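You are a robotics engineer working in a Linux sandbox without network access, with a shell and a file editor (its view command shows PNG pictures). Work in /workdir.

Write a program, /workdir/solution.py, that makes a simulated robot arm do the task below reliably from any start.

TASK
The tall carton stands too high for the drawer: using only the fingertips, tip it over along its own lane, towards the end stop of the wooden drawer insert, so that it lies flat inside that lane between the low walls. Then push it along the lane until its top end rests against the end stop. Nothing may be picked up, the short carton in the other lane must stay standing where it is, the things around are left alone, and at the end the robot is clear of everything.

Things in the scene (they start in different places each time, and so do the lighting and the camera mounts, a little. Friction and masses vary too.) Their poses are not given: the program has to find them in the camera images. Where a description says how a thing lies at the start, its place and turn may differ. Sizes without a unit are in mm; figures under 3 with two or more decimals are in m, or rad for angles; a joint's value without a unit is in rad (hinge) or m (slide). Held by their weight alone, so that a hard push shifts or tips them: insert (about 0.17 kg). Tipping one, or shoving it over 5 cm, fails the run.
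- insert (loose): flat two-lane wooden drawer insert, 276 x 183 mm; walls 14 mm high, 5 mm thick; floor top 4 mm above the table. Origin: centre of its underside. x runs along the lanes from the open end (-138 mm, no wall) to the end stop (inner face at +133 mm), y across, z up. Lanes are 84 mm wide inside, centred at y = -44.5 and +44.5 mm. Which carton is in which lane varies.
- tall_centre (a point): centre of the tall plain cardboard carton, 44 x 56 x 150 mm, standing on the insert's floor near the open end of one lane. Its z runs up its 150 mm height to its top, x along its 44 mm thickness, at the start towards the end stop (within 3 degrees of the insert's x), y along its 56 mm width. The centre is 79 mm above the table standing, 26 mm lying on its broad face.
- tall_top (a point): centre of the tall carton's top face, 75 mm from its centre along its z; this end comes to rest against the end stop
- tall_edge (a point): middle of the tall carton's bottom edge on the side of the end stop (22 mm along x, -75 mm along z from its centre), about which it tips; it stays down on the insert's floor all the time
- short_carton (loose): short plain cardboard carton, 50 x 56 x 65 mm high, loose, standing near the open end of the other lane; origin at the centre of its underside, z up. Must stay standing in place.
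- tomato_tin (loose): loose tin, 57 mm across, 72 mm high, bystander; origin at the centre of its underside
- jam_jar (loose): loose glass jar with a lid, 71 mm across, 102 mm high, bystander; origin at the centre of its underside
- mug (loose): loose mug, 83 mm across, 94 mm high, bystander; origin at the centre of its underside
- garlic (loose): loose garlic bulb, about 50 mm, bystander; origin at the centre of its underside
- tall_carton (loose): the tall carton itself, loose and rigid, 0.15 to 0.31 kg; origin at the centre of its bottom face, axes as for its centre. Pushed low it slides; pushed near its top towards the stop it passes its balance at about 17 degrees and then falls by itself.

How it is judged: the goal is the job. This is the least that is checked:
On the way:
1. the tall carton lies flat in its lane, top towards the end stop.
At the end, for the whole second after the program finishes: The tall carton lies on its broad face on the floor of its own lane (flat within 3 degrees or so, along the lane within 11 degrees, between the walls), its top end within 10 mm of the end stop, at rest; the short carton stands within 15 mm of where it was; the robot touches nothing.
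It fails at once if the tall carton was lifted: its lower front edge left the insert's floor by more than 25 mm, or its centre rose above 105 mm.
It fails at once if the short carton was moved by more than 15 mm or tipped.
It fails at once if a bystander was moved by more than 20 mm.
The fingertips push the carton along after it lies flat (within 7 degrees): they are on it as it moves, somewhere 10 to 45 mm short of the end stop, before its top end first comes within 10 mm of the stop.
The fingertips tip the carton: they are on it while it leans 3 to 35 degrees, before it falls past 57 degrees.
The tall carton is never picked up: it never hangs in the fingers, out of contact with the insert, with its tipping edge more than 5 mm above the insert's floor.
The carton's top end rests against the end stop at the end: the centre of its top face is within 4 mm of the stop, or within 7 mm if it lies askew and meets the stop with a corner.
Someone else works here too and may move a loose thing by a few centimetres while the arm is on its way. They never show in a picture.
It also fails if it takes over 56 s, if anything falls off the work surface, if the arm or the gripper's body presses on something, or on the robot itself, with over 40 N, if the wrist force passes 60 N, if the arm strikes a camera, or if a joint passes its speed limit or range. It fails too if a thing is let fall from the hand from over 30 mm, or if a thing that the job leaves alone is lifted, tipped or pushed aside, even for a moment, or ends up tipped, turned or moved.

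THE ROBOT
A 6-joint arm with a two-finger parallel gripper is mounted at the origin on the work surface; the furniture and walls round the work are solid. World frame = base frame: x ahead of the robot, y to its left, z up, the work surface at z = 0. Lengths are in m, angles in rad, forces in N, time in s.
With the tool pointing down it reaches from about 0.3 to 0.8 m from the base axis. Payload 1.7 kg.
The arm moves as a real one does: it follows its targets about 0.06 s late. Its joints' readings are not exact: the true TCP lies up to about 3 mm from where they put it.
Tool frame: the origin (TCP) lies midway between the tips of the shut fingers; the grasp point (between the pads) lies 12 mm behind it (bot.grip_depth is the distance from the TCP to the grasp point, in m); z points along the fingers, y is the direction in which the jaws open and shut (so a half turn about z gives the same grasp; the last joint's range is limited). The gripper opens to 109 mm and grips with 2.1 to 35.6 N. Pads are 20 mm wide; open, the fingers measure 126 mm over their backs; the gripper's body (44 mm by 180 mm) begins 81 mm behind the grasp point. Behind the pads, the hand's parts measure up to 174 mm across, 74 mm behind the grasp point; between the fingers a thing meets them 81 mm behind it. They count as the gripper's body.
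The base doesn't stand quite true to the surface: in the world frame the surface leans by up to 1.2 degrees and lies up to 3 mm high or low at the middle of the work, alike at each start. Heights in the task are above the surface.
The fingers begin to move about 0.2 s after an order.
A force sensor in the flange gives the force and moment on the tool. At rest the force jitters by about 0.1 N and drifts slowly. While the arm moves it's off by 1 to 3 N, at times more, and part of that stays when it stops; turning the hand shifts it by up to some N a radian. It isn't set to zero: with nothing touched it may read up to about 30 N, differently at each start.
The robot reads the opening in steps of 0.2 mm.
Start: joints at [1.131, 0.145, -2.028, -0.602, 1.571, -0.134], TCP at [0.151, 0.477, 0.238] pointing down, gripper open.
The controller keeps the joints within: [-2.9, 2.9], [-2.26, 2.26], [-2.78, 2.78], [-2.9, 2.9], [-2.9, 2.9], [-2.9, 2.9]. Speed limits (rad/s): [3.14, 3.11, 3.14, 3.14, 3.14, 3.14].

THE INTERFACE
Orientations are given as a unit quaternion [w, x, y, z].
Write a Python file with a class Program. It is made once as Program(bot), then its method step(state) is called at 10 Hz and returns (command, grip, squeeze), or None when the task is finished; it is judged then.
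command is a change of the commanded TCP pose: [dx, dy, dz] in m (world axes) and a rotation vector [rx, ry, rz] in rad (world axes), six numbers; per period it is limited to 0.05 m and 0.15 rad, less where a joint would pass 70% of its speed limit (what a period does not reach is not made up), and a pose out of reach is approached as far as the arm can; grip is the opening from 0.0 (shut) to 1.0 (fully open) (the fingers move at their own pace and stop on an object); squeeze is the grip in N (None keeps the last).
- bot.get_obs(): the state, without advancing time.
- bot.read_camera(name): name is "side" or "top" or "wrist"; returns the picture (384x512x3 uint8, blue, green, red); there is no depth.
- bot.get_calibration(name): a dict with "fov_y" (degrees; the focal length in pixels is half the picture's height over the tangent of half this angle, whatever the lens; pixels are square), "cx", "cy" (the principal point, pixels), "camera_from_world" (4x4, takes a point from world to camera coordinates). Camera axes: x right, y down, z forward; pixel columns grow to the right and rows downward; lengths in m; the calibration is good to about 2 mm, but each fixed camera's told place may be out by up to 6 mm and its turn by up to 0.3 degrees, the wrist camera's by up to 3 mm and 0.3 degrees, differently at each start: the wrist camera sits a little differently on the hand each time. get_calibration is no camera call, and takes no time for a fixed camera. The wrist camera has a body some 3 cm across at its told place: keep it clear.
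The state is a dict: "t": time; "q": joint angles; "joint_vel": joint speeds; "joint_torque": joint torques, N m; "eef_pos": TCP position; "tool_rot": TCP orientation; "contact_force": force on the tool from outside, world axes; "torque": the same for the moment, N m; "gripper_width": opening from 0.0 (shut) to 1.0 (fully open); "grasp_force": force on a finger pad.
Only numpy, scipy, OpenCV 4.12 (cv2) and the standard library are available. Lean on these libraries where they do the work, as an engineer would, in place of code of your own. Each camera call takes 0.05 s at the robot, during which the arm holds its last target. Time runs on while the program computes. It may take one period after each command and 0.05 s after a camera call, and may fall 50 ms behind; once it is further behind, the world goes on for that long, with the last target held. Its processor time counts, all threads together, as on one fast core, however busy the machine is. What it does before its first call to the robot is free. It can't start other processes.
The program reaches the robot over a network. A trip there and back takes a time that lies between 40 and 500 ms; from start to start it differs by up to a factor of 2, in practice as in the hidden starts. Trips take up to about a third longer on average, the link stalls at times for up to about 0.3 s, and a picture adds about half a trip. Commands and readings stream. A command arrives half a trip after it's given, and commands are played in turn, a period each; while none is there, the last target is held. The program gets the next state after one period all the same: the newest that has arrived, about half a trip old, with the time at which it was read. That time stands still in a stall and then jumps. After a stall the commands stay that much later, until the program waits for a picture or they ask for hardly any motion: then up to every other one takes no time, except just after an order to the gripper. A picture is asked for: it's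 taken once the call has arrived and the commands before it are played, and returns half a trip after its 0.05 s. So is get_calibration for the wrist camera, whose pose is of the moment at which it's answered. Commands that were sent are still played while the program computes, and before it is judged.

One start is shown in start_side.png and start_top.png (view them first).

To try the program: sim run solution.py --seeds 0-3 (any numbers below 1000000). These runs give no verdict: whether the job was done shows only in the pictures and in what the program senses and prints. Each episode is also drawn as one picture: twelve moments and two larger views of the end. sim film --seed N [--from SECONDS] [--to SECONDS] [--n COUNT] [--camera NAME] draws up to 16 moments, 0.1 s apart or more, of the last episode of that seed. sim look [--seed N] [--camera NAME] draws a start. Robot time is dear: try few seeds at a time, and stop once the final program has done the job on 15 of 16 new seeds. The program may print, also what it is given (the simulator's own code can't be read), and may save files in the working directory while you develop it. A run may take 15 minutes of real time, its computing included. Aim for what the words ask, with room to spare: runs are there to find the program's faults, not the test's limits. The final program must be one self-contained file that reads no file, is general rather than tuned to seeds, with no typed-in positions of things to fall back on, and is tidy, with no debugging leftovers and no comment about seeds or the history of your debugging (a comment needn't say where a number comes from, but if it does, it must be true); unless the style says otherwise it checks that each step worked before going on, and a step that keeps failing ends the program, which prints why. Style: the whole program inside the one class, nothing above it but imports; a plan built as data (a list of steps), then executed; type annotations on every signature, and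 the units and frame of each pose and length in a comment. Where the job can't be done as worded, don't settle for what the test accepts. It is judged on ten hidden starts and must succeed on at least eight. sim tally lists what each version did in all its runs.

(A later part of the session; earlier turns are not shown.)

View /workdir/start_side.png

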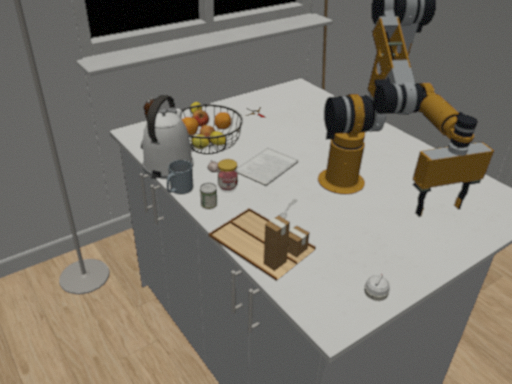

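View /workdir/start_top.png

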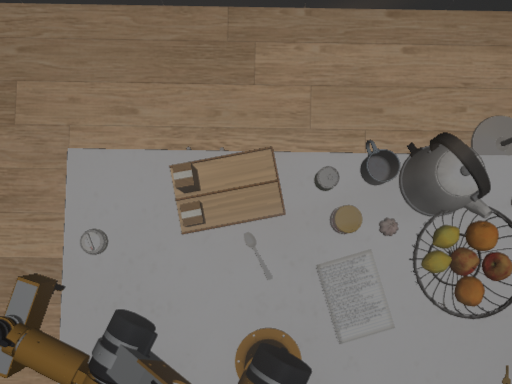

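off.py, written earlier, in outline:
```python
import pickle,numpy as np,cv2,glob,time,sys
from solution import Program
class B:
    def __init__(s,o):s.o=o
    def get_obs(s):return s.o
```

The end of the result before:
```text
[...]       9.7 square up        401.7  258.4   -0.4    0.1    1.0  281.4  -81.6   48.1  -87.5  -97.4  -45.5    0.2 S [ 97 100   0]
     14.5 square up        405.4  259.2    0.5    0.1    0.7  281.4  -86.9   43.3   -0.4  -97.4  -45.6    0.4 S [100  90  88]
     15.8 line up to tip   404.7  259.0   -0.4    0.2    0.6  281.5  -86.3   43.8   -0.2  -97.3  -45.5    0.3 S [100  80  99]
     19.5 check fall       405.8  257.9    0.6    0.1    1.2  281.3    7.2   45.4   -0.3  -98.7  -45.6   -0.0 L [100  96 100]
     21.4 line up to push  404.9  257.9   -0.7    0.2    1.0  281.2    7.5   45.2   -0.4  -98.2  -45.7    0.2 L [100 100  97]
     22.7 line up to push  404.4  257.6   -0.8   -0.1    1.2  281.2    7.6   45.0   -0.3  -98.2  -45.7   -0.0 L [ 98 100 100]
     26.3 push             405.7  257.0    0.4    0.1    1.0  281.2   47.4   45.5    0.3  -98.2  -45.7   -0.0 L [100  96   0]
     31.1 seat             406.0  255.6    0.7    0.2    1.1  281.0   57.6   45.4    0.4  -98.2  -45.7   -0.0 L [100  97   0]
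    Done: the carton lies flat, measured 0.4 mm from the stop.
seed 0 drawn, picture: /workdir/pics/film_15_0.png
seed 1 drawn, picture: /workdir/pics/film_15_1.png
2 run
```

View /workdir/pics/film_15_1.png

```bash
cd /workdir; cat > show.py <<'E'
from off import *
f=sys.argv[1];log,tr,X=pickle.load(open(f,'rb'));T=[]
for im,cal,o,name,p,ly,prev in log[1:]:
    P=Program(B(o));P.wrist_calibration=cal;P.camera_from_tool=X
    a=cv2.resize(draw(P,P._wrist_view(im,o),im,P.Scene(p,ly))[0],(640,480),interpolation=cv2.INTER_AREA);cv2.putText(a,name,(5,20),0,.7,(255,0,0),2);T.append(a)
while len(T)%3:T.append(T[0]*0)
cv2.imwrite('m.png',np.vstack([np.hstack(T[i:i+3]) for i in range(0,len(T),3)]))
E
ls data; python3 show.py data/r_411_258.pkl
```

View /workdir/m.png

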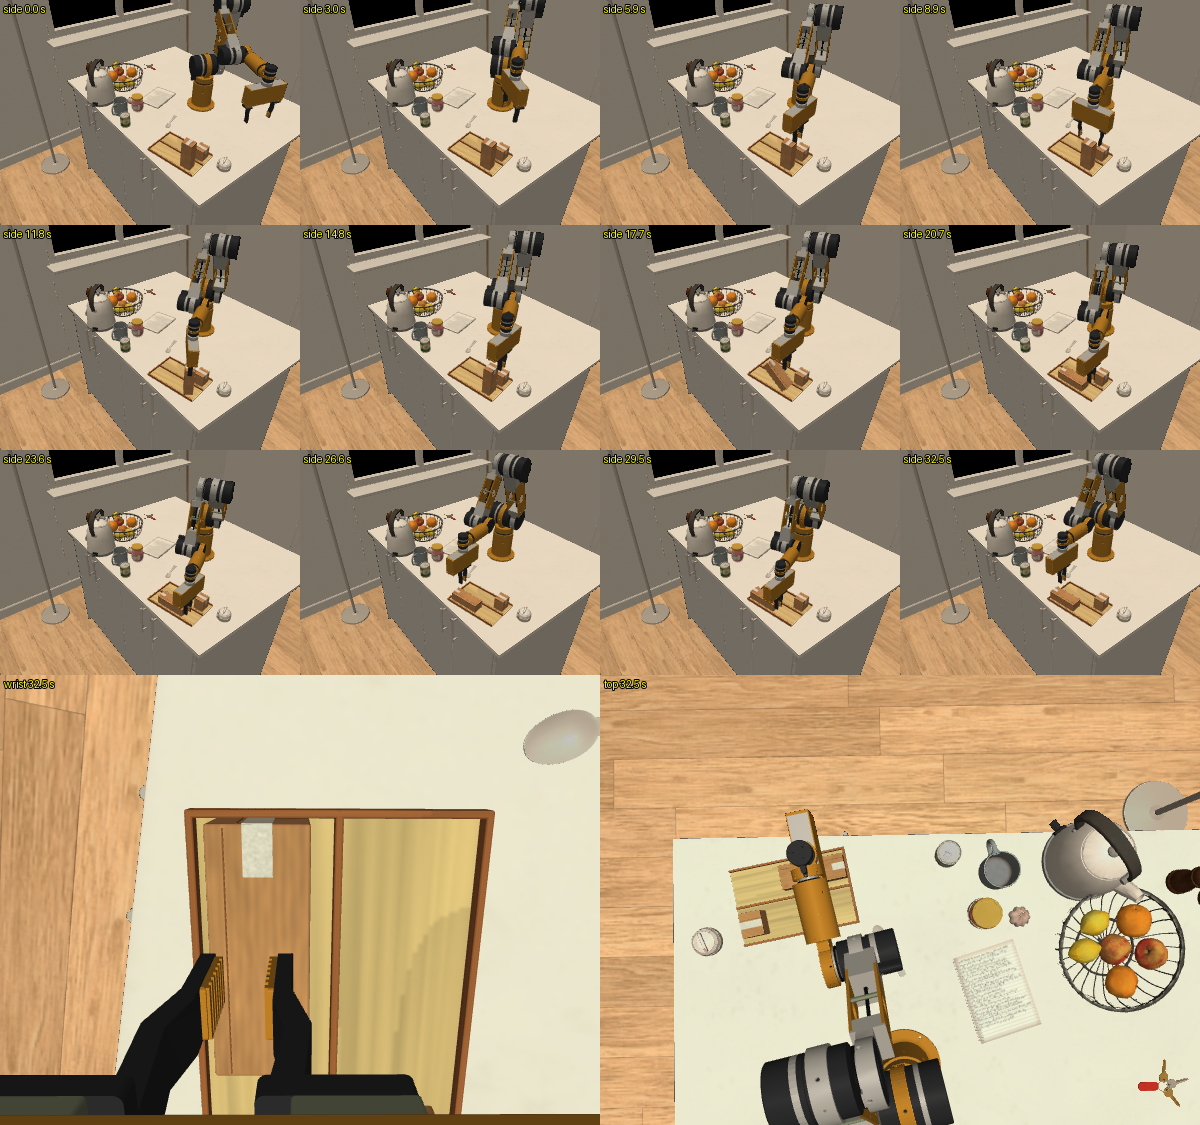

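```text
p0.pkl
p1_216858549.pkl
p1_216858640.pkl
p1_216874413.pkl
p1_216888255.pkl
p1_216940469.pkl
p2_365_245.pkl
p2_367_221.pkl
p2_388_244.pkl
p2_419_235.pkl
p2_422_246.pkl
p2_426_153.pkl
p2_429_221.pkl
r_397_261.pkl
r_411_258.pkl
```

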